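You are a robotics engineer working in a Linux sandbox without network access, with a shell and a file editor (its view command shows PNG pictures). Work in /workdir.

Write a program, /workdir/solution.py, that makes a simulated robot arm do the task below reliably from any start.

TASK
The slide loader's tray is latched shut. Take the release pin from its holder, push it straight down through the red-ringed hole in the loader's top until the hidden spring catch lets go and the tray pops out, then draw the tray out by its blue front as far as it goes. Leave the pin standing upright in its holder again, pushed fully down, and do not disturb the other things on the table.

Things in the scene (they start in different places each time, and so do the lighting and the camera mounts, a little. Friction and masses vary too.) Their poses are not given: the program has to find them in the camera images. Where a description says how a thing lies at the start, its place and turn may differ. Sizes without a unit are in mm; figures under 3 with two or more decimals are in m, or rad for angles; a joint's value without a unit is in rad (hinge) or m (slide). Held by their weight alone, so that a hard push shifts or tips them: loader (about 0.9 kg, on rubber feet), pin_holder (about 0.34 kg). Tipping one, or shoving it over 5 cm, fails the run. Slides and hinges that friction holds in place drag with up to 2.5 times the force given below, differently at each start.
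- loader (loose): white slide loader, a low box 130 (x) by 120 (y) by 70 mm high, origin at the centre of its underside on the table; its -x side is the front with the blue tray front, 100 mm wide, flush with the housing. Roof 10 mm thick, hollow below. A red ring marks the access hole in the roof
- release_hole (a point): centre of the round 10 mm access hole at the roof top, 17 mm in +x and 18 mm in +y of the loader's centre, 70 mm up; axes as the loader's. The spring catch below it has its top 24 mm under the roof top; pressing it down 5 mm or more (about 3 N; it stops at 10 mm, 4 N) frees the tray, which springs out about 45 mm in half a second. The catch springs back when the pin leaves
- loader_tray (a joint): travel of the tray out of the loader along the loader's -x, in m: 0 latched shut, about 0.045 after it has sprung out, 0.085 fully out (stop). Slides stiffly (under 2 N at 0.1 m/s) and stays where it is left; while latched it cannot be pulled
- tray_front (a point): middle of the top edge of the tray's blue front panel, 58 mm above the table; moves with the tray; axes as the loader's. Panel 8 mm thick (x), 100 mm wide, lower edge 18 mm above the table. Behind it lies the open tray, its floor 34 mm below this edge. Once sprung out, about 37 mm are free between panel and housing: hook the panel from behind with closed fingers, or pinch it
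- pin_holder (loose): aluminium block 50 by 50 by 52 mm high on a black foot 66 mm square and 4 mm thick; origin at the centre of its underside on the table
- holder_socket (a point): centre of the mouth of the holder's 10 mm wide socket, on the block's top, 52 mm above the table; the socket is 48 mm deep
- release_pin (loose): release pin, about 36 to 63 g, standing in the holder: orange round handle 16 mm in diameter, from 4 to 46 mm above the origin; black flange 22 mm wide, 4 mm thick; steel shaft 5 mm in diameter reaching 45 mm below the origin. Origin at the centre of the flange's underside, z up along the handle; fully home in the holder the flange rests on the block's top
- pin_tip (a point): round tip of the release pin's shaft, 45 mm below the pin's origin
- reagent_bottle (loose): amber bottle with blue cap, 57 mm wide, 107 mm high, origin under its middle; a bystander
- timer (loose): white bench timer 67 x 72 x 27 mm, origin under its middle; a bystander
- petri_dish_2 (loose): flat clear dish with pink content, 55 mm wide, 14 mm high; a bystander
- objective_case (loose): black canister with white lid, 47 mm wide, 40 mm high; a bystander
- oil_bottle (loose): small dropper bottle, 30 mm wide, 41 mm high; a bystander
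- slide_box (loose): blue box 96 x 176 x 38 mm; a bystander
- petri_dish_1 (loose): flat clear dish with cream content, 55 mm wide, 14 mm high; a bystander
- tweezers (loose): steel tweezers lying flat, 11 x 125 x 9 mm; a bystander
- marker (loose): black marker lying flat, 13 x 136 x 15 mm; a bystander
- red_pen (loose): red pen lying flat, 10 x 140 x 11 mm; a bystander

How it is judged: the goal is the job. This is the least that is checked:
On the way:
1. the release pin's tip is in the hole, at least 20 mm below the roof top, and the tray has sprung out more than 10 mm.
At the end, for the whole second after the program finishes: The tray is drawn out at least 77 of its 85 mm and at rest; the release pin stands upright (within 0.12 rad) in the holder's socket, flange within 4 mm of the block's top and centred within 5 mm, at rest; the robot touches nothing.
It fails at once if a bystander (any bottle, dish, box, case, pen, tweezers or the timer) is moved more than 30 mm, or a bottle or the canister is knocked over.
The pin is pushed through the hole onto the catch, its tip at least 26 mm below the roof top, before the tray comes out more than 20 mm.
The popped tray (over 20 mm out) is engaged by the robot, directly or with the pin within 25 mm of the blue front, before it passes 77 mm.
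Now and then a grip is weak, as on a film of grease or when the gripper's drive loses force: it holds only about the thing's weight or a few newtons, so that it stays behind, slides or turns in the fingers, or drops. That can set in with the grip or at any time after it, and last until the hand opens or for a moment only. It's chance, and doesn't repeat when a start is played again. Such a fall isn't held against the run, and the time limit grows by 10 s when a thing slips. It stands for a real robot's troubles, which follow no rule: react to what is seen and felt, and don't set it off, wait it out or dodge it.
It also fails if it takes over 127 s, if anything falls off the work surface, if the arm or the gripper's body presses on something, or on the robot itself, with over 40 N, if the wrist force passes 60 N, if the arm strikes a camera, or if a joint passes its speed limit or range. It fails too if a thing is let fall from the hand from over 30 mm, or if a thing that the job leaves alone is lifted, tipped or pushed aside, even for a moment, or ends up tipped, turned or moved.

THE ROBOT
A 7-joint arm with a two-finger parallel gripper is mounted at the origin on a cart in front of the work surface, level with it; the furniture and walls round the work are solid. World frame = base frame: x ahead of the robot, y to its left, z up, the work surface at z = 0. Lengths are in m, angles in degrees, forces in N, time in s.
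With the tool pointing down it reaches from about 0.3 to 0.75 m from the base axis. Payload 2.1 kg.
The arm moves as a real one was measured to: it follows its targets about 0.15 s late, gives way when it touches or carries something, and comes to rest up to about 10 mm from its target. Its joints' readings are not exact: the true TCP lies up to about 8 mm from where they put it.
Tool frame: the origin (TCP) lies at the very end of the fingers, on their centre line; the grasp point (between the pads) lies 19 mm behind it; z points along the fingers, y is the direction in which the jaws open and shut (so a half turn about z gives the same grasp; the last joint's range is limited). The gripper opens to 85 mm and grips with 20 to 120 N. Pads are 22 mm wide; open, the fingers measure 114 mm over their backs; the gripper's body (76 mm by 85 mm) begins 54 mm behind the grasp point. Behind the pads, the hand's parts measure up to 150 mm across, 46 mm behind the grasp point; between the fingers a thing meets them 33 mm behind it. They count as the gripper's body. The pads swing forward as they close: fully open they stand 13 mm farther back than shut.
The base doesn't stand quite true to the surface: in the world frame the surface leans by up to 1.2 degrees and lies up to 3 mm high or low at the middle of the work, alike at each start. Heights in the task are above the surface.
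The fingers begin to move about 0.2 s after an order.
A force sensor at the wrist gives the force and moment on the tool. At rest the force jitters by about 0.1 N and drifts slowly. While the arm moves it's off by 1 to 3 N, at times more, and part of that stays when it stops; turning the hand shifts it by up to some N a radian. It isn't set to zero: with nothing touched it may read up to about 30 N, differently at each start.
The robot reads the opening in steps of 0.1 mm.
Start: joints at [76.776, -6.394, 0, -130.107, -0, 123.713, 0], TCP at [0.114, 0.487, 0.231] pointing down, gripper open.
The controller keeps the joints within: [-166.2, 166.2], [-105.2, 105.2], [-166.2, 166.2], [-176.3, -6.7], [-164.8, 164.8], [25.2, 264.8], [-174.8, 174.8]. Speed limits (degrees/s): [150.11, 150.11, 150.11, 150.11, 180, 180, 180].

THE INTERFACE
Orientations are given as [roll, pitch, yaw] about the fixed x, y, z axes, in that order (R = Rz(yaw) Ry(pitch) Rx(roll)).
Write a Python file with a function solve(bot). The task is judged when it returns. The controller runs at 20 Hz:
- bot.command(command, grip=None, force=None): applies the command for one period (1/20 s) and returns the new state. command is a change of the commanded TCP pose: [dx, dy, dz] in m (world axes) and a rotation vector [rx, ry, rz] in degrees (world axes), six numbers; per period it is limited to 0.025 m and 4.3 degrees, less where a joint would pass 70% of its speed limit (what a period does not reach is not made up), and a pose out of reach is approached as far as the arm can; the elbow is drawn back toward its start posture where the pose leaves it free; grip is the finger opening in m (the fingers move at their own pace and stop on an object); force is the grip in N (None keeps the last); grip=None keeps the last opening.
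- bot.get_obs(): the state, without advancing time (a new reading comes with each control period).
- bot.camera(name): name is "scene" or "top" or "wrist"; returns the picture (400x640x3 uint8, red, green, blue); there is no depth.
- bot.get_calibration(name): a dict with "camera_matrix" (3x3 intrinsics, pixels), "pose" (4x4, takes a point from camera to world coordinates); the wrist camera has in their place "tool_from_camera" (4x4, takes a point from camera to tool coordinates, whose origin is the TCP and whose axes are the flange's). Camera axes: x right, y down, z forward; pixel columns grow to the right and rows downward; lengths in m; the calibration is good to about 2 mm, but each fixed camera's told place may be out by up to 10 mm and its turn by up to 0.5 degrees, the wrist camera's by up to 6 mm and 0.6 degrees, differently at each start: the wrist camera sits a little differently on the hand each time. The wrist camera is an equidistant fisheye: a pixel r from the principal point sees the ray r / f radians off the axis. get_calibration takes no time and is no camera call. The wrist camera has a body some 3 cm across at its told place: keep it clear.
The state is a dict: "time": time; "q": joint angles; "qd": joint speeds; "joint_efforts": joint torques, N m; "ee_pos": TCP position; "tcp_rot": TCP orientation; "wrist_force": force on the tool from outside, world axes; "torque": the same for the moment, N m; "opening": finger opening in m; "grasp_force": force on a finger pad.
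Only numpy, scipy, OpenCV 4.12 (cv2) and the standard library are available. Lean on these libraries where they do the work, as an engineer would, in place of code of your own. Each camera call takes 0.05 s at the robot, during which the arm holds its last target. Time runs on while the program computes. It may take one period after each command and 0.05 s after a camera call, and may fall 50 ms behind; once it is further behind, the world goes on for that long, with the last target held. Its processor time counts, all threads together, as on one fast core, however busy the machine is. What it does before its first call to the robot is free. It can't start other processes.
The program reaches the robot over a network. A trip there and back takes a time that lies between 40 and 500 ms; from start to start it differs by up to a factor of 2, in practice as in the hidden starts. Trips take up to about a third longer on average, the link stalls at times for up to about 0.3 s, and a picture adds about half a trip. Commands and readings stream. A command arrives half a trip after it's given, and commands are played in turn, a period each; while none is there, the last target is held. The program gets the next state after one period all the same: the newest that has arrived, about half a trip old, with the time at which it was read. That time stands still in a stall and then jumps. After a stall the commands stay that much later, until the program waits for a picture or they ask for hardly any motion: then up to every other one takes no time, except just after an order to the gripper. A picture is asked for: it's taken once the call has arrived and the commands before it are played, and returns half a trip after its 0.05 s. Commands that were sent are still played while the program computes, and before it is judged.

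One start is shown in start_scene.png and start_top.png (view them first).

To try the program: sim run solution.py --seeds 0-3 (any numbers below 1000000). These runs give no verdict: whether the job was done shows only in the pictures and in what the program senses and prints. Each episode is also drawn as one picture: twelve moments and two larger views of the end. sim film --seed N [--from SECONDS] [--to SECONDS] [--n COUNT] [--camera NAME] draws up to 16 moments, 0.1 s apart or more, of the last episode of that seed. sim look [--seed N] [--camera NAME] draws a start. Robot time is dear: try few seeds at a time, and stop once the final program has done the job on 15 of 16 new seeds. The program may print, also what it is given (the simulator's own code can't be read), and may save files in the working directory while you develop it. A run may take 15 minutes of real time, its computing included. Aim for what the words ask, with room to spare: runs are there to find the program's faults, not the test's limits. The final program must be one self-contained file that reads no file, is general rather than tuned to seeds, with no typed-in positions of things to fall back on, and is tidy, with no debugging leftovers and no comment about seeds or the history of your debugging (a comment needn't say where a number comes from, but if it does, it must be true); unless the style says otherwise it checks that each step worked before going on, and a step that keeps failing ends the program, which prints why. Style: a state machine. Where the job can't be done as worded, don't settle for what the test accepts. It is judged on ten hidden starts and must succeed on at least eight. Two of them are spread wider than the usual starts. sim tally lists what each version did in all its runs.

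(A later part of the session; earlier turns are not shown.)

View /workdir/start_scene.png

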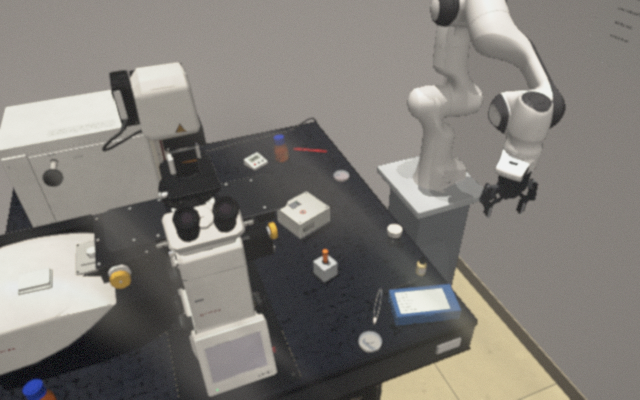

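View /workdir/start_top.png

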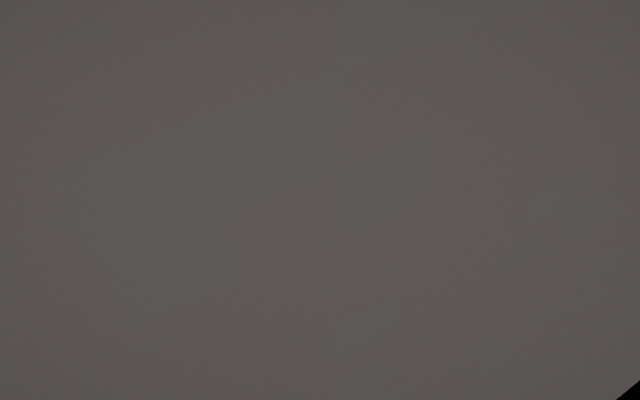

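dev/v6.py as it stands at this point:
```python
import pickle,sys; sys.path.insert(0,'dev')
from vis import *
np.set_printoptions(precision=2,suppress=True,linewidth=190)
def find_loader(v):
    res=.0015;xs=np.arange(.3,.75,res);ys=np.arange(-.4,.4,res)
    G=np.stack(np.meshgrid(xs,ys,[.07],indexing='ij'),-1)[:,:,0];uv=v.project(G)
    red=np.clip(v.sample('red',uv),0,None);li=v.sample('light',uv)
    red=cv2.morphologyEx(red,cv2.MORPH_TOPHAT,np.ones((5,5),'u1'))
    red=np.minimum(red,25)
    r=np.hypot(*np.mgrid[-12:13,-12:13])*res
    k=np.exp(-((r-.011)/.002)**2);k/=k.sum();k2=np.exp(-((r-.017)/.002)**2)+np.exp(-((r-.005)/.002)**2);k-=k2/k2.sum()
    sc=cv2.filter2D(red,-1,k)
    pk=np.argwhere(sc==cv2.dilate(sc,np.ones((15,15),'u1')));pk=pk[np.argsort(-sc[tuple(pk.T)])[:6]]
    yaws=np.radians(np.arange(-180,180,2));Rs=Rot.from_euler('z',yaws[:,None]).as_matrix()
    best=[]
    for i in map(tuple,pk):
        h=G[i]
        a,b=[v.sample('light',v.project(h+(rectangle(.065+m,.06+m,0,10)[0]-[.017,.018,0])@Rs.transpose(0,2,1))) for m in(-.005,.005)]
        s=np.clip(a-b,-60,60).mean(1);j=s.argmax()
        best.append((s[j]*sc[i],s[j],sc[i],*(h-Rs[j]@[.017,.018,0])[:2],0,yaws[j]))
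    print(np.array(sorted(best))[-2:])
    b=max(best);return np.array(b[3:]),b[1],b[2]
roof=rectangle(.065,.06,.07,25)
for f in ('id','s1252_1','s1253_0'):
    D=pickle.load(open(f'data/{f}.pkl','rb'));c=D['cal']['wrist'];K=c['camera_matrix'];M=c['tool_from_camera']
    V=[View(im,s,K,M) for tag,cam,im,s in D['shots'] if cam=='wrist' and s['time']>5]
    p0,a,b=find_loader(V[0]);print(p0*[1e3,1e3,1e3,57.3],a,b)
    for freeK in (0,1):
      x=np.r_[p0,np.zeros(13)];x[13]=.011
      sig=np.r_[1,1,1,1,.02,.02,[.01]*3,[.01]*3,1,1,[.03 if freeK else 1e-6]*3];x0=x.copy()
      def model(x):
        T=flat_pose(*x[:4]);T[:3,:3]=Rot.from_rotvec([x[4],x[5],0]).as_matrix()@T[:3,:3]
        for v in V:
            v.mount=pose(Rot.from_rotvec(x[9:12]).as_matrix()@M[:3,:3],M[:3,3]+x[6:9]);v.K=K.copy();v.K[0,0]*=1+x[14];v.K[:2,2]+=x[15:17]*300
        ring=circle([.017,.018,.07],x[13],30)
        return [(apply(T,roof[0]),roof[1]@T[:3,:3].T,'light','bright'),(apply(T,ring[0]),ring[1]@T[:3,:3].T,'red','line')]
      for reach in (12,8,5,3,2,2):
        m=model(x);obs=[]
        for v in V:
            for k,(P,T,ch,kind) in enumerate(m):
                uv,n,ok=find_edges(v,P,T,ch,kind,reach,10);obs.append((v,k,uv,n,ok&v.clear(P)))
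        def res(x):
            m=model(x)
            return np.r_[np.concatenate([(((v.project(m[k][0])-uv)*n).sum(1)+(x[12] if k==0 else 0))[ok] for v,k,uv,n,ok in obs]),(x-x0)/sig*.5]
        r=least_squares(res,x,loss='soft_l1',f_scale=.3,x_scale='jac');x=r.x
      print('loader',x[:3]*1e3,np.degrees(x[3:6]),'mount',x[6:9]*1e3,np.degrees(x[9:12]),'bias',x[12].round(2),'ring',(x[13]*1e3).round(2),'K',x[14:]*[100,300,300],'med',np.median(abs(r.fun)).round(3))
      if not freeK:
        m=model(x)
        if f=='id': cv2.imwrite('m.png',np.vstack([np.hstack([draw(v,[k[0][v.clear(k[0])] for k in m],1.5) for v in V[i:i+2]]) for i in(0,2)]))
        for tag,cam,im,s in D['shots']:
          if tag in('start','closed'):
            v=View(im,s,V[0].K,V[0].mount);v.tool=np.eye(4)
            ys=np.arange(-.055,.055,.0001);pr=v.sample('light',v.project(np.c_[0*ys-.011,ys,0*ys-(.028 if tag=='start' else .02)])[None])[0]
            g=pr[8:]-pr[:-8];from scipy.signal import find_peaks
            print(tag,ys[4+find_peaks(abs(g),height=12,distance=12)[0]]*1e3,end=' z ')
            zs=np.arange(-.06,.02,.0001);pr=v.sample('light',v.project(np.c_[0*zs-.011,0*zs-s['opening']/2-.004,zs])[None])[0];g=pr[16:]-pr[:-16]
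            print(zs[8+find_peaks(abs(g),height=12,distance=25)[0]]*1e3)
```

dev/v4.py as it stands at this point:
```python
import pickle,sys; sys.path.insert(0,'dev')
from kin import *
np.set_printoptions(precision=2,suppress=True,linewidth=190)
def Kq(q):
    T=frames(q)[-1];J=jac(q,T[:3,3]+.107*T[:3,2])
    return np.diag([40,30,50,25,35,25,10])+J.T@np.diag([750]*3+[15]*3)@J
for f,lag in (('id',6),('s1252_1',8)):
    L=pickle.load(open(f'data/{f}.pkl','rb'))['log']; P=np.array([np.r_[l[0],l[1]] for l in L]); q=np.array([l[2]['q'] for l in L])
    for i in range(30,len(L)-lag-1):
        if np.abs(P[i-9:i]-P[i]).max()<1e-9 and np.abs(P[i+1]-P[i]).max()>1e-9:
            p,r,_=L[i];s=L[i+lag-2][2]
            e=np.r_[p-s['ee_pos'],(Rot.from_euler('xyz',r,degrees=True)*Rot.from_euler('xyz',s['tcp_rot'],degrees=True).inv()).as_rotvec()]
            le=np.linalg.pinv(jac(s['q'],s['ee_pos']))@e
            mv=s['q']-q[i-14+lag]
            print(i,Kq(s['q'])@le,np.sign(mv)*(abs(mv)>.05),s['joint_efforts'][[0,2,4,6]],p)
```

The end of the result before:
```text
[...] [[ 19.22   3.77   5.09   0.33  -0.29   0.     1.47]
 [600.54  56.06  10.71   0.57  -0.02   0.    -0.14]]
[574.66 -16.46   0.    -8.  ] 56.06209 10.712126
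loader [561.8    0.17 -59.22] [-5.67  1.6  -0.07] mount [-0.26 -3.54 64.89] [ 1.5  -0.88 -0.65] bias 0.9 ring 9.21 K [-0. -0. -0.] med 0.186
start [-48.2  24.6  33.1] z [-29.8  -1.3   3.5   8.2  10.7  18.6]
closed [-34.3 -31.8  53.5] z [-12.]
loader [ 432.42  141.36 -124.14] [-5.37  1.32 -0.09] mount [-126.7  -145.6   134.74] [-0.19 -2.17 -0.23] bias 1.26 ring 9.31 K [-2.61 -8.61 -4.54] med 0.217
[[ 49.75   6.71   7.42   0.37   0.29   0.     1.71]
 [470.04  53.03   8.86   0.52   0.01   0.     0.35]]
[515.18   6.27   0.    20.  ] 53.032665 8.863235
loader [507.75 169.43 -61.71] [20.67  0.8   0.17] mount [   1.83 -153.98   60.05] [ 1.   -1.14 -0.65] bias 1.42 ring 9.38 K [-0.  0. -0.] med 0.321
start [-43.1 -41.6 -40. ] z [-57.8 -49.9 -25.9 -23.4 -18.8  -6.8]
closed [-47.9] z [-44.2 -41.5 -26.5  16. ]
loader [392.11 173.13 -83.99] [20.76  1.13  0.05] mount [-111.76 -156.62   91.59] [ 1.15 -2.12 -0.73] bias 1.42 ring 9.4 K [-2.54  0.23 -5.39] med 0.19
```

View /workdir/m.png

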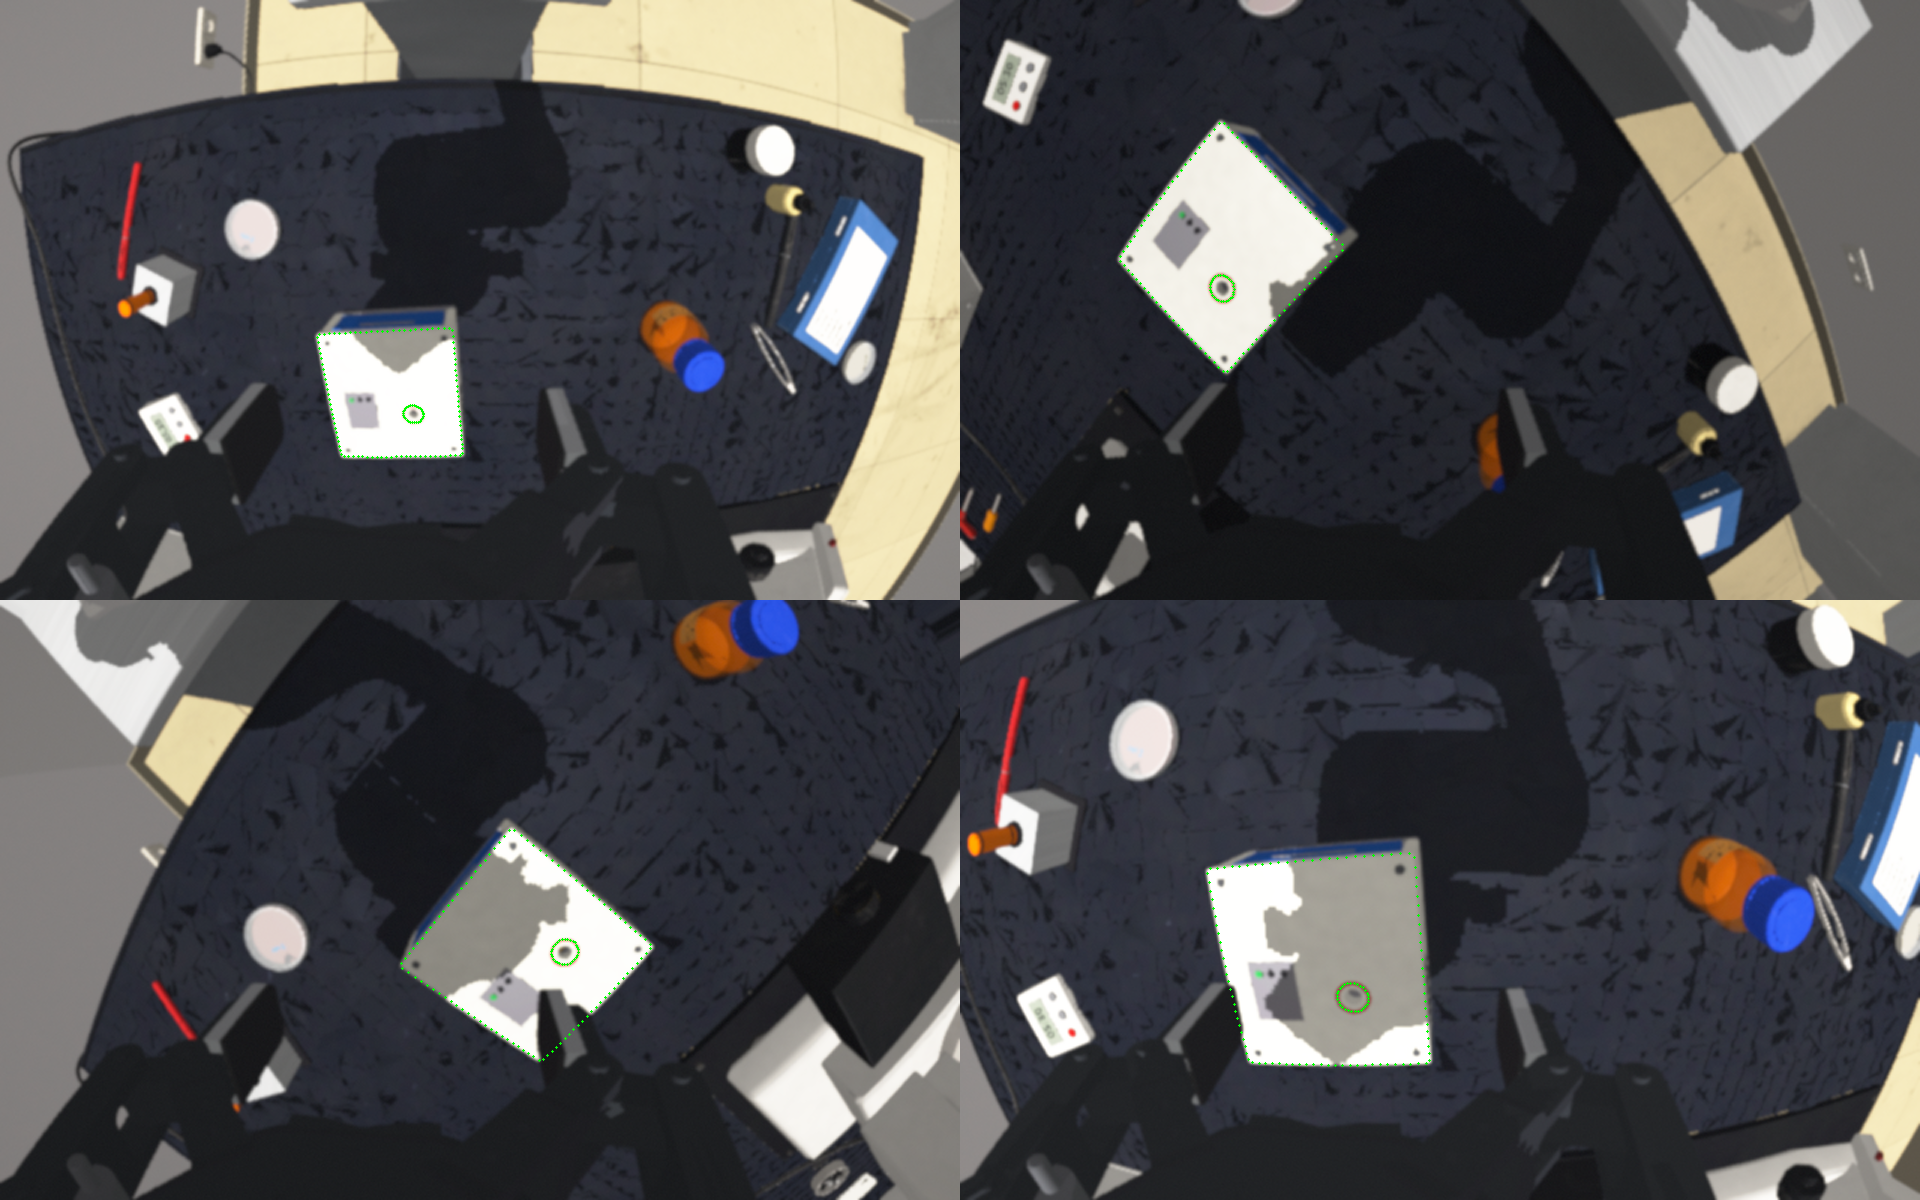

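```bash
cd /workdir; python3 - <<'E'
s=open('dev/v6.py').read()
s=s.replace("[.01]*3,[.01]*3,1,1","[.004,.004,1e-5],[.01]*3,1,1").replace("x[13]=.011","x[13]=.0093")
s=s.replace("r=least_squares(res,x,loss='soft_l1',f_scale=.3,x_scale='jac');x=r.x","""for it in range(3):
            w=1/np.sqrt(1+(res(x)/max(.4,reach/4))**2);w[-17:]=1
            r=least_squares(lambda x:res(x)*w,x,x_scale='jac',max_nfev=4);x=r.x""")
open('dev/v6.py','w').write(s)
E
python3 dev/v6.py
```

```text
[[ 86.05  14.9    5.78   0.62  -0.33   0.     1.88]
 [512.08  51.03  10.03   0.54  -0.06   0.     0.03]]
[537.14 -55.58   0.     2.  ] 51.034416 10.0340395
loader [533.11 -45.91   6.49] [ 5.08  0.66 -0.69] mount [1.37 4.21 0.  ] [ 0.7  -0.4  -2.11] bias 1.04 ring 9.28 K [ 0. -0.  0.] med 0.208
start [-53.9 -45.  -41.4  10.7  21.3  41.9  47.2] z [-55.  -17.9]
closed [-44.3 -43.  -13.5  -8.   -1.7   1.1   6.1   9.2] z [-42.6  -7.6]
loader [531.77 -46.     5.97] [ 4.81  1.17 -0.3 ] mount [0.98 5.39 0.  ] [-1.21  0.13 -1.17] bias 0.88 ring 9.28 K [  0.55 -11.81   2.64] med 0.205
[[ 19.22   3.77   5.09   0.33  -0.29   0.     1.47]
 [600.54  56.06  10.71   0.57  -0.02   0.    -0.14]]
[574.66 -16.46   0.    -8.  ] 56.06209 10.712126
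loader [568.64  -1.41   6.93] [-5.48  0.58 -0.65] mount [ 1.43 -0.07  0.  ] [ 1.54 -0.29 -1.22] bias 1.17 ring 8.91 K [ 0. -0.  0.] med 0.148
start [-51.2 -48.2   5.1  15.5  28.9  30.9  35.5  40.6] z [-35.6 -32.9]
closed [-48.5 -19.5 -15.   -8.6  -5.9  -1.    2.4   5.2  19.2  33.6  44.1] z [-48.  -42.9 -10.6]
loader [564.1    4.55  15.61] [-5.96  1.34 -0.17] mount [ 0.92 -0.11  0.  ] [ 0.3   0.14 -0.05] bias -0.18 ring 8.58 K [  0.98 -12.38  -0.52] med 0.146
[[ 49.75   6.71   7.42   0.37   0.29   0.     1.71]
 [470.04  53.03   8.86   0.52   0.01   0.     0.35]]
[515.18   6.27   0.    20.  ] 53.032665 8.863235
loader [505.13  21.82   1.2 ] [20.28  0.45 -0.25] mount [-2.88 -5.91  0.  ] [ 1.16 -0.74 -0.35] bias 1.5 ring 9.09 K [-0. -0.  0.] med 0.259
start [-50.2 -46.3   5.1  41.3  47. ] z [-29.3 -26.4 -23.8]
closed [-54.2 -19.3 -12.4  -5.6  -2.7   2.8] z [-41.5   0.3]
loader [505.96  21.38   5.52] [20.62  1.72  0.09] mount [-1.38 -3.22  0.  ] [-0.34 -0.66 -0.06] bias 1.95 ring 9.21 K [-1.77 -8.86  0.05] med 0.161
```

```bash
cd /workdir; mkdir -p src; cat > src/a_head.py <<'E'
"""Unlatch the slide loader with its release pin, put the pin back and draw the tray out.

Everything is located with the wrist camera, by fitting the known shapes to edges in the
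picture. The camera's mount is first calibrated on the finger pads. The arm is driven with a
feed-forward of its joint friction. The job itself is the state machine in class Job.
Lengths are in m and angles in rad unless marked otherwise.
"""
from collections import Counter, namedtuple

import cv2
import numpy as np
from scipy.spatial.transform import Rotation

cv2.setNumThreads(1)

MM = 1e-3
X, Y, Z = np.eye(3)
PERIOD = 0.05
TIME_LIMIT = 127.0

# Loader, in its own frame
ROOF_HALF = (0.065, 0.060)
HOLE = np.array([0.017, 0.018, 0.070])
RING_RADIUS = 0.0093
CATCH_STOP = 0.034          # depth under the roof top at which the catch bottoms out
PANEL_TOP = 0.058
PANEL_THICKNESS = 0.008
TRAY_STROKE = 0.085

# Holder and pin, each in its own frame
BLOCK_HALF = 0.025
SOCKET = np.array([0.0, 0.0, 0.052])
BORE_RADIUS = 0.005
HANDLE_RADIUS, HANDLE_TOP = 0.008, 0.046
FLANGE_RADIUS, FLANGE_TOP = 0.011, 0.004
SHAFT_RADIUS, SHAFT_LENGTH = 0.0025, 0.045
TIP = -SHAFT_LENGTH * Z

# Hand
PAD_HALF_WIDTH = 0.011
FULL_OPENING = 0.085


class StepFailed(Exception):
    """A step's check did not pass."""


# ---------------------------------------------------------------- geometry

def norm(v):
    return np.linalg.norm(v, axis=-1)


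def unit(v):
    return v / norm(v)[..., None]


def turn(rotvec):
    return cv2.Rodrigues(np.asarray(rotvec, float))[0]


def pose(rotation, position):
    frame = np.eye(4)
    frame[:3, :3], frame[:3, 3] = rotation, position
    return frame


def flat_pose(x, y, z, yaw):
    return pose(turn(yaw * Z), [x, y, z])


def apply(frame, points):
    return points @ frame[:3, :3].T + frame[:3, 3]


def twist(start, end):
    """Displacement and rotation vector, in world axes, that take one pose to another."""
    rotvec = Rotation.from_matrix(end[:3, :3] @ start[:3, :3].T).as_rotvec()
    return np.r_[end[:3, 3] - start[:3, 3], rotvec]


def displaced(frame, step):
    return pose(turn(step[3:]) @ frame[:3, :3], frame[:3, 3] + step[:3])


def shifted(frame, offset):
    return pose(frame[:3, :3], frame[:3, 3] + offset)


def hand_down(position, yaw=0.0):
    return pose(turn(yaw * Z) @ np.diag([1.0, -1.0, -1.0]), position)


def tool_pose(state):
    rotation = Rotation.from_euler("xyz", state["tcp_rot"], degrees=True).as_matrix()
    return pose(rotation, state["ee_pos"])


def finger_setback(opening):
    return 0.0127 * (opening / FULL_OPENING) ** 2


E
cat > src/b_arm.py <<'E'
# ---------------------------------------------------------------- arm

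class Arm:
    """Straight-line moves of the TCP.

    The arm is a spring between target and joints, and each joint sticks until the spring's
    torque beats its friction. So the target is led by just the stretch that supplies this
    torque to the joints that have to turn.
    """

    LINKS = [(0, 0.333, 0), (0, 0, -90), (0, 0.316, 90), (0.0825, 0, 90),
             (-0.0825, 0.384, -90), (0, 0, 90), (0.088, 0, 90)]  # a, d, alpha (degrees)
    FLANGE, TOOL = 0.107, 0.2804  # along the last joint's axis
    JOINT_STIFFNESS = np.diag([40.0, 30, 50, 25, 35, 25, 10])
    FLANGE_STIFFNESS = np.diag([750.0, 750, 750, 15, 15, 15])
    FRICTION = np.array([0.66, 1.27, 0.55, 0.63, 0.88, 0.85, 0.36])
    BIAS = np.array([-0.16, -0.78, -0.16, 0.44, 0.03, 0.11, 0.02])

    def __init__(self, bot):
        self.bot = bot
        self.state = bot.get_obs()
        self.target = self.reference = self.pose
        self.heading = np.zeros(7)  # the way each joint was last driven
        self.trim = np.zeros(7)     # torque it took beyond the model
        self.load = 0.0             # weight in the hand
        self.trip = 0.5
        self.order = {}
        self.at_rest = True

    @property
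    def pose(self):
        return tool_pose(self.state)

    @property
    def force(self):
        return self.state["wrist_force"]

    @classmethod
    def kinematics(cls, q):
        """TCP pose, TCP Jacobian and flange Jacobian."""
        frame, frames = np.eye(4), []
        for (a, d, alpha), angle in zip(cls.LINKS, q):
            frame = frame @ pose(turn(np.radians(alpha) * X), a * X) @ flat_pose(0, 0, d, angle)
            frames.append(frame)
        axes, origins = np.array(frames)[:, :3, 2], np.array(frames)[:, :3, 3]
        jacobians = [np.c_[np.cross(axes, apply(frame, reach * Z) - origins), axes].T
                     for reach in (cls.TOOL, cls.FLANGE)]
        return frame @ flat_pose(0, 0, cls.TOOL, 0), *jacobians

    def _model(self):
        _, jacobian, flange = self.kinematics(np.radians(self.state["q"]))
        return jacobian, self.JOINT_STIFFNESS + flange.T @ self.FLANGE_STIFFNESS @ flange

    def _torque(self, jacobian):
        return self.BIAS + self.FRICTION * self.heading + self.load * jacobian[2]

    def _send(self, target):
        step = twist(self.target, target)
        step /= max(1.0, norm(step[:3]) / 0.024, norm(step[3:]) / np.radians(4.2))
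        self.state = self.bot.command(np.r_[step[:3], np.degrees(step[3:])], **self.order)
        self.target, self.order = displaced(self.target, step), {}

    def move(self, goal, speed=0.25, stop=None):
        """Stream a smooth move of mean `speed`. Returns False if `stop()` cut it short."""
        start = self.pose if self.at_rest else self.reference
        way = twist(start, goal)
        length = max(norm(way[:3]), 0.25 * norm(way[3:]))
        duration = max(0.15, length / speed, 2.2 * np.sqrt(length))
        count = int(np.ceil(duration / PERIOD))
        self.at_rest = False
        for u in np.arange(1, count + 1) / count:
            jacobian, stiffness = self._model()
            heading = np.clip(np.linalg.pinv(jacobian) @ way / np.radians(0.04), -1, 1)
            self.trim[heading * self.heading < 0.5] = 0
            self.heading = heading
            lead = jacobian @ np.linalg.solve(stiffness, self._torque(jacobian) + self.trim)
            self.reference = displaced(start, way * u * u * (3 - 2 * u))
            self._send(displaced(self.reference, lead))
            if stop and stop():
                return False
        return True

    def wait(self, seconds):
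        for _ in range(round(seconds / PERIOD)):
            self._send(self.target)

    def settle(self):
        """Hold until the readings show the arm at rest after the last command."""
        due = self.state["time"] + self.trip + 0.25
        track = []
        for _ in range(50):
            self._send(self.target)
            if self.state["time"] > (track[-1][0] if track else 0):
                track.append((self.state["time"], self.state["ee_pos"]))
            if self.state["time"] >= due and len(track) > 3 \
                    and norm(track[-1][1] - track[-4][1]) < 0.25 * MM:
                break
        self.at_rest = True

    def place(self, goal, speed=0.25, tolerance=0.6 * MM):
        """Move through free space and correct until the TCP rests over the goal."""
        for _ in range(4):
            self.move(goal, speed)
            self.settle()
            jacobian, stiffness = self._model()
            spring = stiffness @ np.linalg.pinv(jacobian) @ twist(self.pose, self.target)
            self.trim = np.clip(spring - self._torque(jacobian), -0.5, 0.5)
            error = twist(self.pose, goal)
            if norm(error[:3] * [1, 1, 0.5]) < tolerance:
                break
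        if norm(error[:3]) > 6 * MM + tolerance:
            raise StepFailed(f"the arm stays {norm(error[:3]) / MM:.0f} mm off its goal")

    def grip(self, opening, force=None):
        """Order the fingers with the next command."""
        self.order = {"grip": opening, "force": force}

    def grip_and_wait(self, opening, force=None):
        self.grip(opening, force)
        due = self.state["time"] + self.trip + 0.45
        track = []
        for _ in range(70):
            self._send(self.target)
            if self.state["time"] > (track[-1][0] if track else 0):
                track.append((self.state["time"], self.state["opening"]))
            if self.state["time"] >= due and len(track) > 3 \
                    and abs(track[-1][1] - track[-4][1]) < 0.25 * MM:
                break

    def picture(self):
        if not self.at_rest:
            self.settle()
        asked = self.state["time"]
        image = self.bot.camera("wrist")
        self.state = self.bot.get_obs()
        self.trip = min(self.trip, (self.state["time"] - asked) / 1.3)
        return image


E
cat > src/c_vis.py <<'E'
# ---------------------------------------------------------------- pictures and edge fitting

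class View:
    """A wrist picture together with the pose it was taken from."""

    CHANNELS = {"light": (1 / 3, 1 / 3, 1 / 3), "red": (1, -0.5, -0.5),
                "orange": (1, 0, -1), "blue": (-1, 0, 1)}

    def __init__(self, image, state, matrix, mount):
        self.image, self.mount, self.opening = image, mount, state["opening"]
        self.focal, self.centre = matrix[0, 0], matrix[:2, 2]
        self.tool = tool_pose(state)
        self.camera = self.tool @ mount
        self.eye = self.camera[:3, 3]
        self.pin = None  # pose of a pin that may hide what lies behind it
        self._channels = {}

    def channel(self, name):
        if name not in self._channels:
            self._channels[name] = self.image.astype("f4") @ np.float32(self.CHANNELS[name])
        return self._channels[name]

    def project(self, points):
        local = (points - self.eye) @ self.camera[:3, :3]
        off_axis = norm(local[..., :2]) + 1e-12
        scale = self.focal * np.arctan2(off_axis, local[..., 2]) / off_axis
        return local[..., :2] * scale[..., None] + self.centre

    def ray(self, pixel):
        offset = (np.asarray(pixel) - self.centre) / self.focal
        angle = norm(offset)[..., None] + 1e-12
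        local = np.concatenate([offset * np.sin(angle) / angle, np.cos(angle)], axis=-1)
        return local @ self.camera[:3, :3].T

    def at_height(self, pixel, height):
        ray = self.ray(pixel)
        return self.eye + ray * (height - self.eye[2]) / ray[..., 2:]

    def sample(self, name, pixels):
        return cv2.remap(self.channel(name), pixels.astype("f4"), None, cv2.INTER_LINEAR)

    def unhidden(self, points):
        """Which points are in the picture and hidden neither by the hand nor by the pin."""
        eye = self.mount[:3, 3]
        sight = apply(np.linalg.inv(self.tool), points) - eye
        near, far = (eye + sight * (x - eye[0]) / np.maximum(sight[:, :1], 1e-6)
                     for x in (-PAD_HALF_WIDTH, PAD_HALF_WIDTH))
        past_tips = near[:, 2] > 3 * MM - finger_setback(self.opening)
        in_gap = (np.maximum(abs(near[:, 1]), abs(far[:, 1])) < self.opening / 2 - 1.5 * MM) \
            & (near[:, 2] > -0.055)
        pixels = self.project(points)
        seen = (past_tips | in_gap) & (pixels > 4).all(1) & (pixels < [635, 395]).all(1)
        if self.pin is not None:
            along = np.arange(TIP[2] + SHAFT_RADIUS, HANDLE_TOP, 2 * MM)
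            radius = np.select([along < 0, along < 5 * MM], [SHAFT_RADIUS, FLANGE_RADIUS],
                               HANDLE_RADIUS) + 1.5 * MM
            spine = apply(self.pin, along[:, None] * Z) - self.eye
            miss = norm(np.cross(unit(points - self.eye)[:, None], spine))
            seen &= ~((miss < radius) & (norm(spine) < norm(points - self.eye)[:, None])).any(1)
        return seen


# Points on a contour, with tangents that run anticlockwise round the shape as the camera sees
# it. The shape is "above" or "below" its surroundings in the channel, or is a thin "line".
Edge = namedtuple("Edge", "points tangents channel kind")
Fit = namedtuple("Fit", "values support")  # support: share of each edge found where it belongs


def segment(start, end, count):
    start, end = np.array(start, float), np.array(end, float)
    share = (np.arange(count)[:, None] + 0.5) / count
    return start + share * (end - start), np.tile(unit(end - start), (count, 1))


def rectangle(half_x, half_y, height, count):
    corners = np.array([[1, 1, 1], [-1, 1, 1], [-1, -1, 1], [1, -1, 1]]) * [half_x, half_y, height]
    sides = [segment(corners[i - 1], corners[i], count) for i in range(4)]
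    return tuple(np.vstack(part) for part in zip(*sides))


def arc(centre, radius, count, middle=0.0, span=2 * np.pi):
    angle = middle + span * ((np.arange(count) + 0.5) / count - 0.5)
    cos, sin = np.cos(angle), np.sin(angle)
    return centre + radius * np.c_[cos, sin, 0 * cos], np.c_[-sin, cos, 0 * cos]


def edge(frame, contour, channel, kind):
    return Edge(apply(frame, contour[0]), contour[1] @ frame[:3, :3].T, channel, kind)


def edge_response(view, contour, reach):
    """The contour's strength at half-pixel steps along its normals, within `reach` pixels."""
    pixels = view.project(contour.points)
    along = unit(view.project(contour.points + 1e-4 * contour.tangents) - pixels)
    outward = np.c_[-along[:, 1], along[:, 0]]
    offsets = np.arange(-reach - 2, reach + 2.1, 0.5)
    grid = pixels[:, None] + offsets[:, None] * outward[:, None]
    profile = sum(view.sample(contour.channel, grid + k * along[:, None]) for k in (-1, 0, 1)) / 3
    if contour.kind == "line":
        response = profile[:, 4:-4] - (profile[:, :-8] + profile[:, 8:]) / 2
    else:
        response = (profile[:, 2:-6] - profile[:, 6:-2]) * (1 if contour.kind == "above" else -1)
    return pixels, outward, offsets[4:-4], response


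def find_edge(view, contour, reach):
    """The nearest strong match of each contour point: pixel, normal and whether it is there."""
    pixels, outward, offsets, response = edge_response(view, contour, reach)
    peak = (response[:, 1:-1] >= response[:, :-2]) & (response[:, 1:-1] >= response[:, 2:])
    merit = peak * response[:, 1:-1] * np.exp(-0.5 * (offsets[1:-1] / reach) ** 2)
    best = merit.argmax(1) + 1
    before, top, after = (response[np.arange(len(best)), best + k] for k in (-1, 0, 1))
    fraction = (before - after) / (2 * np.minimum(before - 2 * top + after, -1e-6))
    shift = offsets[best] + 0.5 * np.clip(fraction, -1, 1)
    return pixels + shift[:, None] * outward, outward, merit.max(1) > 6


def fit(model, guess, spread, views, reaches=(6, 4, 2.5, 2), masked=True):
    """Fit `model(values, view) -> edges` to the views, with a Gaussian prior round the guess.

    Bright faces bleed into dark ones; that width, in pixels, is fitted along with the values.
    """
    prior, spread = np.r_[guess, 0.6], np.r_[spread, 0.3]
    values = prior.copy()
    for reach in reaches:
        matches = []
        for view in views:
            for contour in model(values[:-1], view):
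                found, outward, present = find_edge(view, contour, reach)
                seen = view.unhidden(contour.points) if masked else np.ones(len(found), bool)
                bleed = {"above": 1, "below": -1, "line": 0}[contour.kind] \
                    * (contour.channel == "light")
                matches.append((found, outward, present & seen, seen, np.full(len(found), bleed)))
        found, outward, present, seen, bleed = map(np.concatenate, zip(*matches))

        def misfit(v):
            pixels = [view.project(np.vstack([e.points for e in model(v[:-1], view)]))
                      for view in views]
            return ((np.vstack(pixels) - found) * outward).sum(1) + bleed * v[-1]

        error = misfit(values)
        slope = np.array([misfit(values + 1e-3 * step) - error for step in np.diag(spread)]).T / 1e-3
        step = np.zeros(len(values))
        for _ in range(5):
            weight = present / (1 + ((error + slope @ step) / (0.25 * reach)) ** 2)
            step = -np.linalg.solve(slope.T * weight @ slope + np.eye(len(values)),
                                    slope.T * weight @ error + (values - prior) / spread)
        values = values + step * spread
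    agrees = present & (abs(error + slope @ step) < 1.1)
    owner = np.repeat(np.arange(len(matches)), [len(m[0]) for m in matches])
    support = np.bincount(owner, agrees) / np.maximum(np.bincount(owner, seen), 3)
    return Fit(values[:-1], support.reshape(len(views), -1)[-1])


# ---------------------------------------------------------------- shapes

def pad_edges(frame, opening):
    """The grey sides of the finger pads that face the camera; `frame` is the tool's."""
    x, tip, inner = -PAD_HALF_WIDTH, -finger_setback(opening), opening / 2 + 1.3 * MM
    front, back = tip - 3 * MM, tip - 29 * MM
    left = segment([x, inner, front], [x, inner, back], 12)
    right = segment([x, -inner, back], [x, -inner, front], 12)
    end = segment([x, -inner + 1 * MM, tip], [x, -inner - 4.5 * MM, tip], 8)
    return [edge(frame, left, "light", "above"), edge(frame, right, "light", "above"),
            edge(frame, end, "light", "below")]


def loader_edges(frame):
    return [edge(frame, rectangle(*ROOF_HALF, HOLE[2], 16), "light", "above"),
            edge(frame, arc(HOLE, RING_RADIUS, 36), "red", "line")]


def block_edge(frame):
    return edge(frame, rectangle(BLOCK_HALF, BLOCK_HALF, SOCKET[2], 10), "light", "above")


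def pin_facing(frame, view):
    """The pin's frame, spun so that its x points to the camera's side."""
    eye = apply(np.linalg.inv(frame), view.eye)
    return frame @ flat_pose(0, 0, 0, np.arctan2(eye[1], eye[0])), norm(eye[:2])


def flanks(radius, low, high, distance, count):
    """The two outlines of a cylinder seen from `distance` along x."""
    x = radius ** 2 / max(distance, 2 * radius)
    y = np.sqrt(radius ** 2 - x ** 2)
    sides = segment([x, y, low], [x, y, high], count), segment([x, -y, high], [x, -y, low], count)
    return tuple(np.vstack(part) for part in zip(*sides))


def handle_edges(frame, view):
    frame, distance = pin_facing(frame, view)
    return [edge(frame, flanks(HANDLE_RADIUS, 0.010, 0.040, distance, 8), "orange", "above"),
            edge(frame, arc(HANDLE_TOP * Z, HANDLE_RADIUS, 14, np.pi, np.pi), "orange", "above"),
            edge(frame, arc(FLANGE_TOP * Z, HANDLE_RADIUS, 8, 0, 2.2), "orange", "above")]


# ---------------------------------------------------------------- finding things

def calibrate_mount(opened, closed):
    """The camera's true pose on the hand, from where it sees the finger pads."""
    eye = opened.mount[:3, 3]

    def correction(v):
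        return pose(turn(v[3:]), eye - turn(v[3:]) @ eye + v[:3])

    def model(v, view):
        return pad_edges(view.tool @ correction(v), view.opening)

    # The dark seam between the shut pads, and then their tips, give the first guess.
    left, right, _ = model(np.zeros(6), closed)
    seam = np.minimum(edge_response(closed, left, 22)[3].mean(0),
                      edge_response(closed, right, 22)[3].mean(0)[::-1])
    pixel = norm(eye + [PAD_HALF_WIDTH, 0, 0.016]) / closed.focal
    guess = -(seam.argmax() / 2 - 22) * pixel * np.eye(6)[1]
    _, _, offsets, response = edge_response(closed, model(guess, closed)[2], 20)
    guess[0] = -offsets[response.mean(0).argmax()] * pixel
    result = fit(model, guess, [5 * MM] * 3 + [0.007] * 3, [opened, closed],
                 (5, 4, 3, 2, 2), masked=False)
    if result.support.min() < 0.5:
        raise StepFailed("the finger pads are not seen where they belong")
    return np.linalg.inv(correction(result.values)) @ opened.mount


def outline_contrast(view, inner, outer):
    inside, outside = (view.sample("light", view.project(p)) for p in (inner, outer))
    return np.clip(inside - outside, -60, 60).mean(1)


def spot_loader(view):
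    """x, y, z and yaw of a red ring with the roof's outline round it, or None."""
    cell = 1.5 * MM
    grid = np.stack(np.meshgrid(np.arange(0.28, 0.78, cell), np.arange(-0.45, 0.45, cell),
                                HOLE[2], indexing="ij"), axis=-1)[:, :, 0]
    red = np.maximum(view.sample("red", view.project(grid)), 0)
    red = np.minimum(cv2.morphologyEx(red, cv2.MORPH_TOPHAT, np.ones((5, 5), "u1")), 25)
    radius = np.hypot(*np.mgrid[-12:13, -12:13]) * cell
    inner, ring, outer = (np.exp(-((radius - RING_RADIUS - d * MM) / (2 * MM)) ** 2)
                          for d in (-6, 0, 6))
    score = cv2.filter2D(red, -1, ring / ring.sum() - (inner + outer) / (inner + outer).sum())
    peaks = np.argwhere((score == cv2.dilate(score, np.ones((15, 15), "u1"))) & (score > 2))
    yaws = np.radians(np.arange(-180, 180, 2))
    turns = np.array([turn(-yaw * Z) for yaw in yaws])
    outlines = [(rectangle(*np.add(ROOF_HALF, m), HOLE[2], 10)[0] - HOLE) @ turns
                for m in (-5 * MM, 5 * MM)]
    best, best_merit = None, 0
    for peak in sorted(map(tuple, peaks), key=lambda p: -score[p])[:6]:
        contrast = outline_contrast(view, grid[peak] + outlines[0], grid[peak] + outlines[1])
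        k = contrast.argmax()
        if contrast[k] > 28 and contrast[k] * score[peak] > best_merit:
            best, best_merit = np.r_[grid[peak] - HOLE @ turns[k], yaws[k]], contrast[k] * score[peak]
    return best


def orange_blobs(view):
    """Pixels of each orange patch about as large as the pin's handle, with a point on it."""
    red, green, blue = cv2.split(view.image.astype("f4"))
    orange = (red - blue > 40) & (blue < 0.45 * red) & (green > 0.25 * red) & (green < 0.9 * red)
    count, labels, stats, centres = cv2.connectedComponentsWithStats(orange.astype("u1"))
    for k in range(1, count):
        point = view.at_height(centres[k], SOCKET[2] + 0.025)
        area = stats[k, cv2.CC_STAT_AREA] * (norm(point - view.eye) / view.focal) ** 2
        if 100e-6 < area < 1300e-6 and view.ray(centres[k])[2] < 0 and 0.25 < norm(point) < 0.8:
            yield np.argwhere(labels == k)[:, ::-1], point


def spot_holder(view):
    """x, y, z and yaw of an orange handle with the block's top under it, or None."""
    shifts = np.arange(-12, 13, 3) * MM
    trials = np.stack(np.meshgrid(shifts, shifts, 0, np.radians(np.arange(-45, 45, 9))),
                      axis=-1).reshape(-1, 4)
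    turns = np.array([turn(-yaw * Z) for yaw in trials[:, 3]])
    outlines = [rectangle(BLOCK_HALF + m, BLOCK_HALF + m, SOCKET[2], 5)[0] @ turns
                + trials[:, None, :3] for m in (-3 * MM, 3 * MM)]
    best, best_contrast = None, 22
    for _, point in orange_blobs(view):
        foot = point * [1, 1, 0]
        contrast = outline_contrast(view, foot + outlines[0], foot + outlines[1])
        if contrast.max() > best_contrast:
            best, best_contrast = trials[contrast.argmax()] + np.r_[foot, 0], contrast.max()
    return best


def fit_loader(guess, views, reaches=(14, 10, 6, 4, 2.5, 2)):
    result = fit(lambda v, view: loader_edges(flat_pose(*v)), guess,
                 [0.015, 0.015, 0.008, 0.1], views, reaches)
    if result.support.min() < 0.4:
        raise StepFailed("the loader is not seen clearly")
    return result.values


def fit_holder(guess, views, reaches=(14, 10, 6, 4, 2.5, 2)):
    """The holder with the pin standing in it."""
    def model(v, view):
        frame = flat_pose(*v[:4])
        return [block_edge(frame), *handle_edges(shifted(frame, SOCKET + [*v[4:], 0]), view)]

    result = fit(model, np.r_[guess, 0, 0], [0.015, 0.015, 0.008, 0.2, MM, MM], views, reaches)
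    if result.support[0] < 0.35 or result.support[1:].mean() < 0.4:
        raise StepFailed("the holder with the pin is not seen clearly")
    return result.values[:4], result.values[4:]


E
cat > dev/log.py <<'E'

import pickle as _pk, os as _os, time as _tm, traceback as _tb
np.set_printoptions(precision=2,suppress=True,linewidth=170)
class _Rec:
    def __init__(s,bot): s.b=bot; s.log=[]; s.shots=[]; s.notes=[]
    def command(s,c,grip=None,force=None):
        st=s.b.command(c,grip=grip,force=force); s.log.append((np.array(c),grip,st,_ARM[0].reference.copy() if _ARM else None)); return st
    def get_obs(s): return s.b.get_obs()
    def get_calibration(s,n): return s.b.get_calibration(n)
    def camera(s,n):
        im=s.b.camera(n); s.shots.append((n,im,s.b.get_obs())); return im
_ARM=[]
_ai=Arm.__init__
def _ainit(self,bot): _ai(self,bot); _ARM.append(self)
Arm.__init__=_ainit
_FITS=[]
_fit=fit
def fit(model,guess,spread,views,*a,**k):
    r=_fit(model,guess,spread,views,*a,**k); v=views[-1]
    idx=[i for i,s in enumerate(_R[0].shots) if s[1] is v.image]
    _FITS.append((idx[0],[v.project(e.points[v.unhidden(e.points)] if k.get('masked',True) else e.points) for e in model(r.values,v)],r.values,r.support,v.mount))
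    if _VERB: print(f'   fit#{idx[0]} {model.__qualname__.split(".<")[0]}',r.values*1e3,r.support)
    return r
_VERB=True
_R=[]
_solve=solve
def solve(bot):
    r=_Rec(bot); _R.append(r)
    try: _solve(r)
    except Exception: print(_tb.format_exc())
    name=f'r{int(_tm.time())%100000}_{_os.getpid()}'
    _pk.dump(dict(log=r.log,shots=r.shots,fits=_FITS,cal=bot.get_calibration('wrist')),open(f'/workdir/data/{name}.pkl','wb')); print('saved',name)
E
cat > dev/job1.py <<'E'
def solve(bot):
    arm=Arm(bot); cal=bot.get_calibration('wrist'); M=[cal['tool_from_camera']]
    def look():
        im=arm.picture(); return View(im,arm.state,cal['camera_matrix'],M[0])
    _mv=arm.settle
    def st():
        _mv(); e=twist(arm.pose,arm.reference); print(f"{arm.state['time']:.2f} err",e[:3]*1e3,np.degrees(e[3:]),'F',arm.force)
    arm.settle=st
    a=look(); arm.grip_and_wait(0,40); b=look(); M[0]=calibrate_mount(a,b); print('mount',twist(cal['tool_from_camera'],M[0])*1e3,arm.trip)
    arm.grip(0.085)
    arm.move(displaced(hand_down([0.46,0,0.31]),np.r_[0,0,0,0,-0.17,0]),0.25); v=look()
    L=spot_loader(v); H=spot_holder(v); print(L*1e3,H*1e3)
    L=fit_loader(L,[v]); H,_=fit_holder(H,[v])
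    side=np.sign(H[1]-L[1])
    vs=[]
    for dy in (-0.035,0.035):
        arm.move(hand_down([L[0]+0.035,L[1]+side*dy,0.19])); vs.append(look()); L=fit_loader(L,vs)
    vs=[]
    for dy,z in ((-0.065,0.15),(0,0.125)):
        arm.move(hand_down([H[0],H[1]+side*dy,H[2]+z])); vs.append(look()); H,off=fit_holder(H,vs)
    pin=flat_pose(H[0]+off[0],H[1]+off[1],H[2]+SOCKET[2],0)
    arm.grip(0.045)
    arm.place(hand_down(apply(pin,0.008*Z)),0.06); v=look()
    r=fit(lambda x,view:handle_edges(flat_pose(*x,0),view),pin[:3,3],[2*MM,2*MM,.1*MM],[v]); pin=flat_pose(*r.values,0)
    arm.place(hand_down(apply(pin,0.008*Z)),0.06)
    held=np.linalg.inv(arm.pose)@pin; print('held',held[:3,3]*1e3)
    arm.grip_and_wait(0.0,60); print(arm.state['opening'],arm.state['grasp_force'],arm.force); look()
    held[1,3]=0; arm.load=0.5
    def tip_at(p): return hand_down(p-hand_down([0,0,0])[:3,:3]@apply(held,TIP))
    S=apply(flat_pose(*H),SOCKET); Hh=apply(flat_pose(*L),HOLE)
    arm.move(tip_at(S+0.012*Z),0.06); look()
    arm.move(tip_at(S+0.04*Z)); arm.move(tip_at(Hh+0.022*Z)); arm.place(tip_at(Hh+0.012*Z)); look()
    arm.place(tip_at(Hh+0.004*Z)); look()
    arm.move(tip_at(Hh-0.005*Z),0.02); look()
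    f0=arm.force
    if abs(arm.pose[2,3]-arm.reference[2,3])<0.002:
        arm.move(tip_at(Hh-0.037*Z),0.02); look()
    arm.move(tip_at(Hh+0.02*Z),0.05); look()
    arm.move(tip_at(S+0.04*Z)); arm.place(tip_at(S+0.012*Z)); look()
    arm.place(tip_at(S+0.004*Z)); arm.move(tip_at(S-0.047*Z),0.03); look()
    arm.grip_and_wait(0.045); arm.load=0
    arm.move(shifted(arm.pose,0.07*Z),0.08); look()
    arm.grip(0)
    F=flat_pose(*L)
    arm.move(hand_down(apply(F,np.array([-0.083,0,0.13])),L[3]));arm.place(hand_down(apply(F,np.array([-0.083,0,0.09])),L[3])); look()
    arm.move(hand_down(apply(F,np.array([-0.083,0,0.045])),L[3]),0.04); look()
    arm.move(hand_down(apply(F,np.array([-0.137,0,0.045])),L[3]),0.025); look()
    arm.move(hand_down(apply(F,np.array([-0.12,0,0.045])),L[3]),0.05); arm.move(hand_down(apply(F,np.array([-0.12,0,0.12])),L[3]),0.1);look()
E
cat src/a_head.py src/b_arm.py src/c_vis.py > dev/lib.py
cat > dev/t1.py <<'E'
import pickle,sys,time; sys.path.insert(0,'dev')
from lib import *
np.set_printoptions(precision=2,suppress=True,linewidth=170)
for f in ('id','s1252_1','s1253_0'):
    D=pickle.load(open(f'data/{f}.pkl','rb'));c=D['cal']['wrist'];K=c['camera_matrix'];M=c['tool_from_camera']
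    S={tag:(im,s) for tag,cam,im,s in D['shots']}
    print(Arm.kinematics(np.radians(S['survey'][1]['q']))[0][:3,3]*1e3-S['survey'][1]['ee_pos']*1e3)
    t=time.time();M2=calibrate_mount(View(*S['start'],K,M),View(*S['closed'],K,M));print(twist(M,M2)*1e3,time.time()-t)
    v=View(*S['survey'],K,M2);L=spot_loader(v);H=spot_holder(v);print(L*1e3,H*1e3,time.time()-t)
    print(fit_loader(L,[v])*1e3,fit_holder(H,[v])[0]*1e3,time.time()-t)
E
python3 dev/t1.py
```

```text
[-0. -0.  0.]
Traceback (most recent call last):
  File "/workdir/dev/t1.py", line 8, in <module>
    t=time.time();M2=calibrate_mount(View(*S['start'],K,M),View(*S['closed'],K,M));print(twist(M,M2)*1e3,time.time()-t)
                     ~~~~~~~~~~~~~~~^^^^^^^^^^^^^^^^^^^^^^^^^^^^^^^^^^^^^^^^^^^^^^
  File "/workdir/dev/lib.py", line 462, in calibrate_mount
    raise StepFailed("the finger pads are not seen where they belong")
lib.StepFailed: the finger pads are not seen where they belong
```

```bash
cd /workdir; python3 - <<'E'
s=open('src/c_vis.py').read()
s=s.replace("left = segment([x, inner, front], [x, inner, back], 12)","left = segment([x, inner, back], [x, inner, front], 12)")
s=s.replace("right = segment([x, -inner, back], [x, -inner, front], 12)","right = segment([x, -inner, front], [x, -inner, back], 12)")
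s=s.replace("segment([x, -inner + 1 * MM, tip], [x, -inner - 4.5 * MM, tip], 8)","segment([x, -inner - 4.5 * MM, tip], [x, -inner + 1 * MM, tip], 8)")
open('src/c_vis.py','w').write(s)
E
cat src/a_head.py src/b_arm.py src/c_vis.py > dev/lib.py; python3 dev/t1.py
```

```text
[-0. -0.  0.]
[ 1.86  0.97  9.04  2.38 -2.12  1.42] 0.05470418930053711
[532.8  -55.14   0.    69.81] [ 436.75 -311.04    0.   -314.16] 0.1727898120880127
[530.41 -54.39   2.19  44.47] [ 436.36 -314.69   -1.13 -435.02] 0.25838613510131836
[-0. -0.  0.]
[ 1.41  2.48 10.32  2.93 -3.09  3.31] 0.04925704002380371
[ 566.66  -18.46    0.   -139.63] [ 499.2   251.76    0.   -314.16] 0.16691374778747559
[ 564.28  -19.11    2.99 -118.07] [ 498.43  252.73   -0.74 -219.36] 0.3019740581512451
[ 0. -0. -0.]
[-0.85 -3.34  7.39  2.67 -2.05  3.29] 0.04947042465209961
[508.68   8.77   0.   349.07] [ 538.66 -351.52    0.   -157.08] 0.14553189277648926
Traceback (most recent call last):
  File "/workdir/dev/t1.py", line 10, in <module>
    print(fit_loader(L,[v])*1e3,fit_holder(H,[v])[0]*1e3,time.time()-t)
                                ~~~~~~~~~~^^^^^^^
  File "/workdir/dev/lib.py", line 541, in fit_holder
    raise StepFailed("the holder with the pin is not seen clearly")
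lib.StepFailed: the holder with the pin is not seen clearly
```

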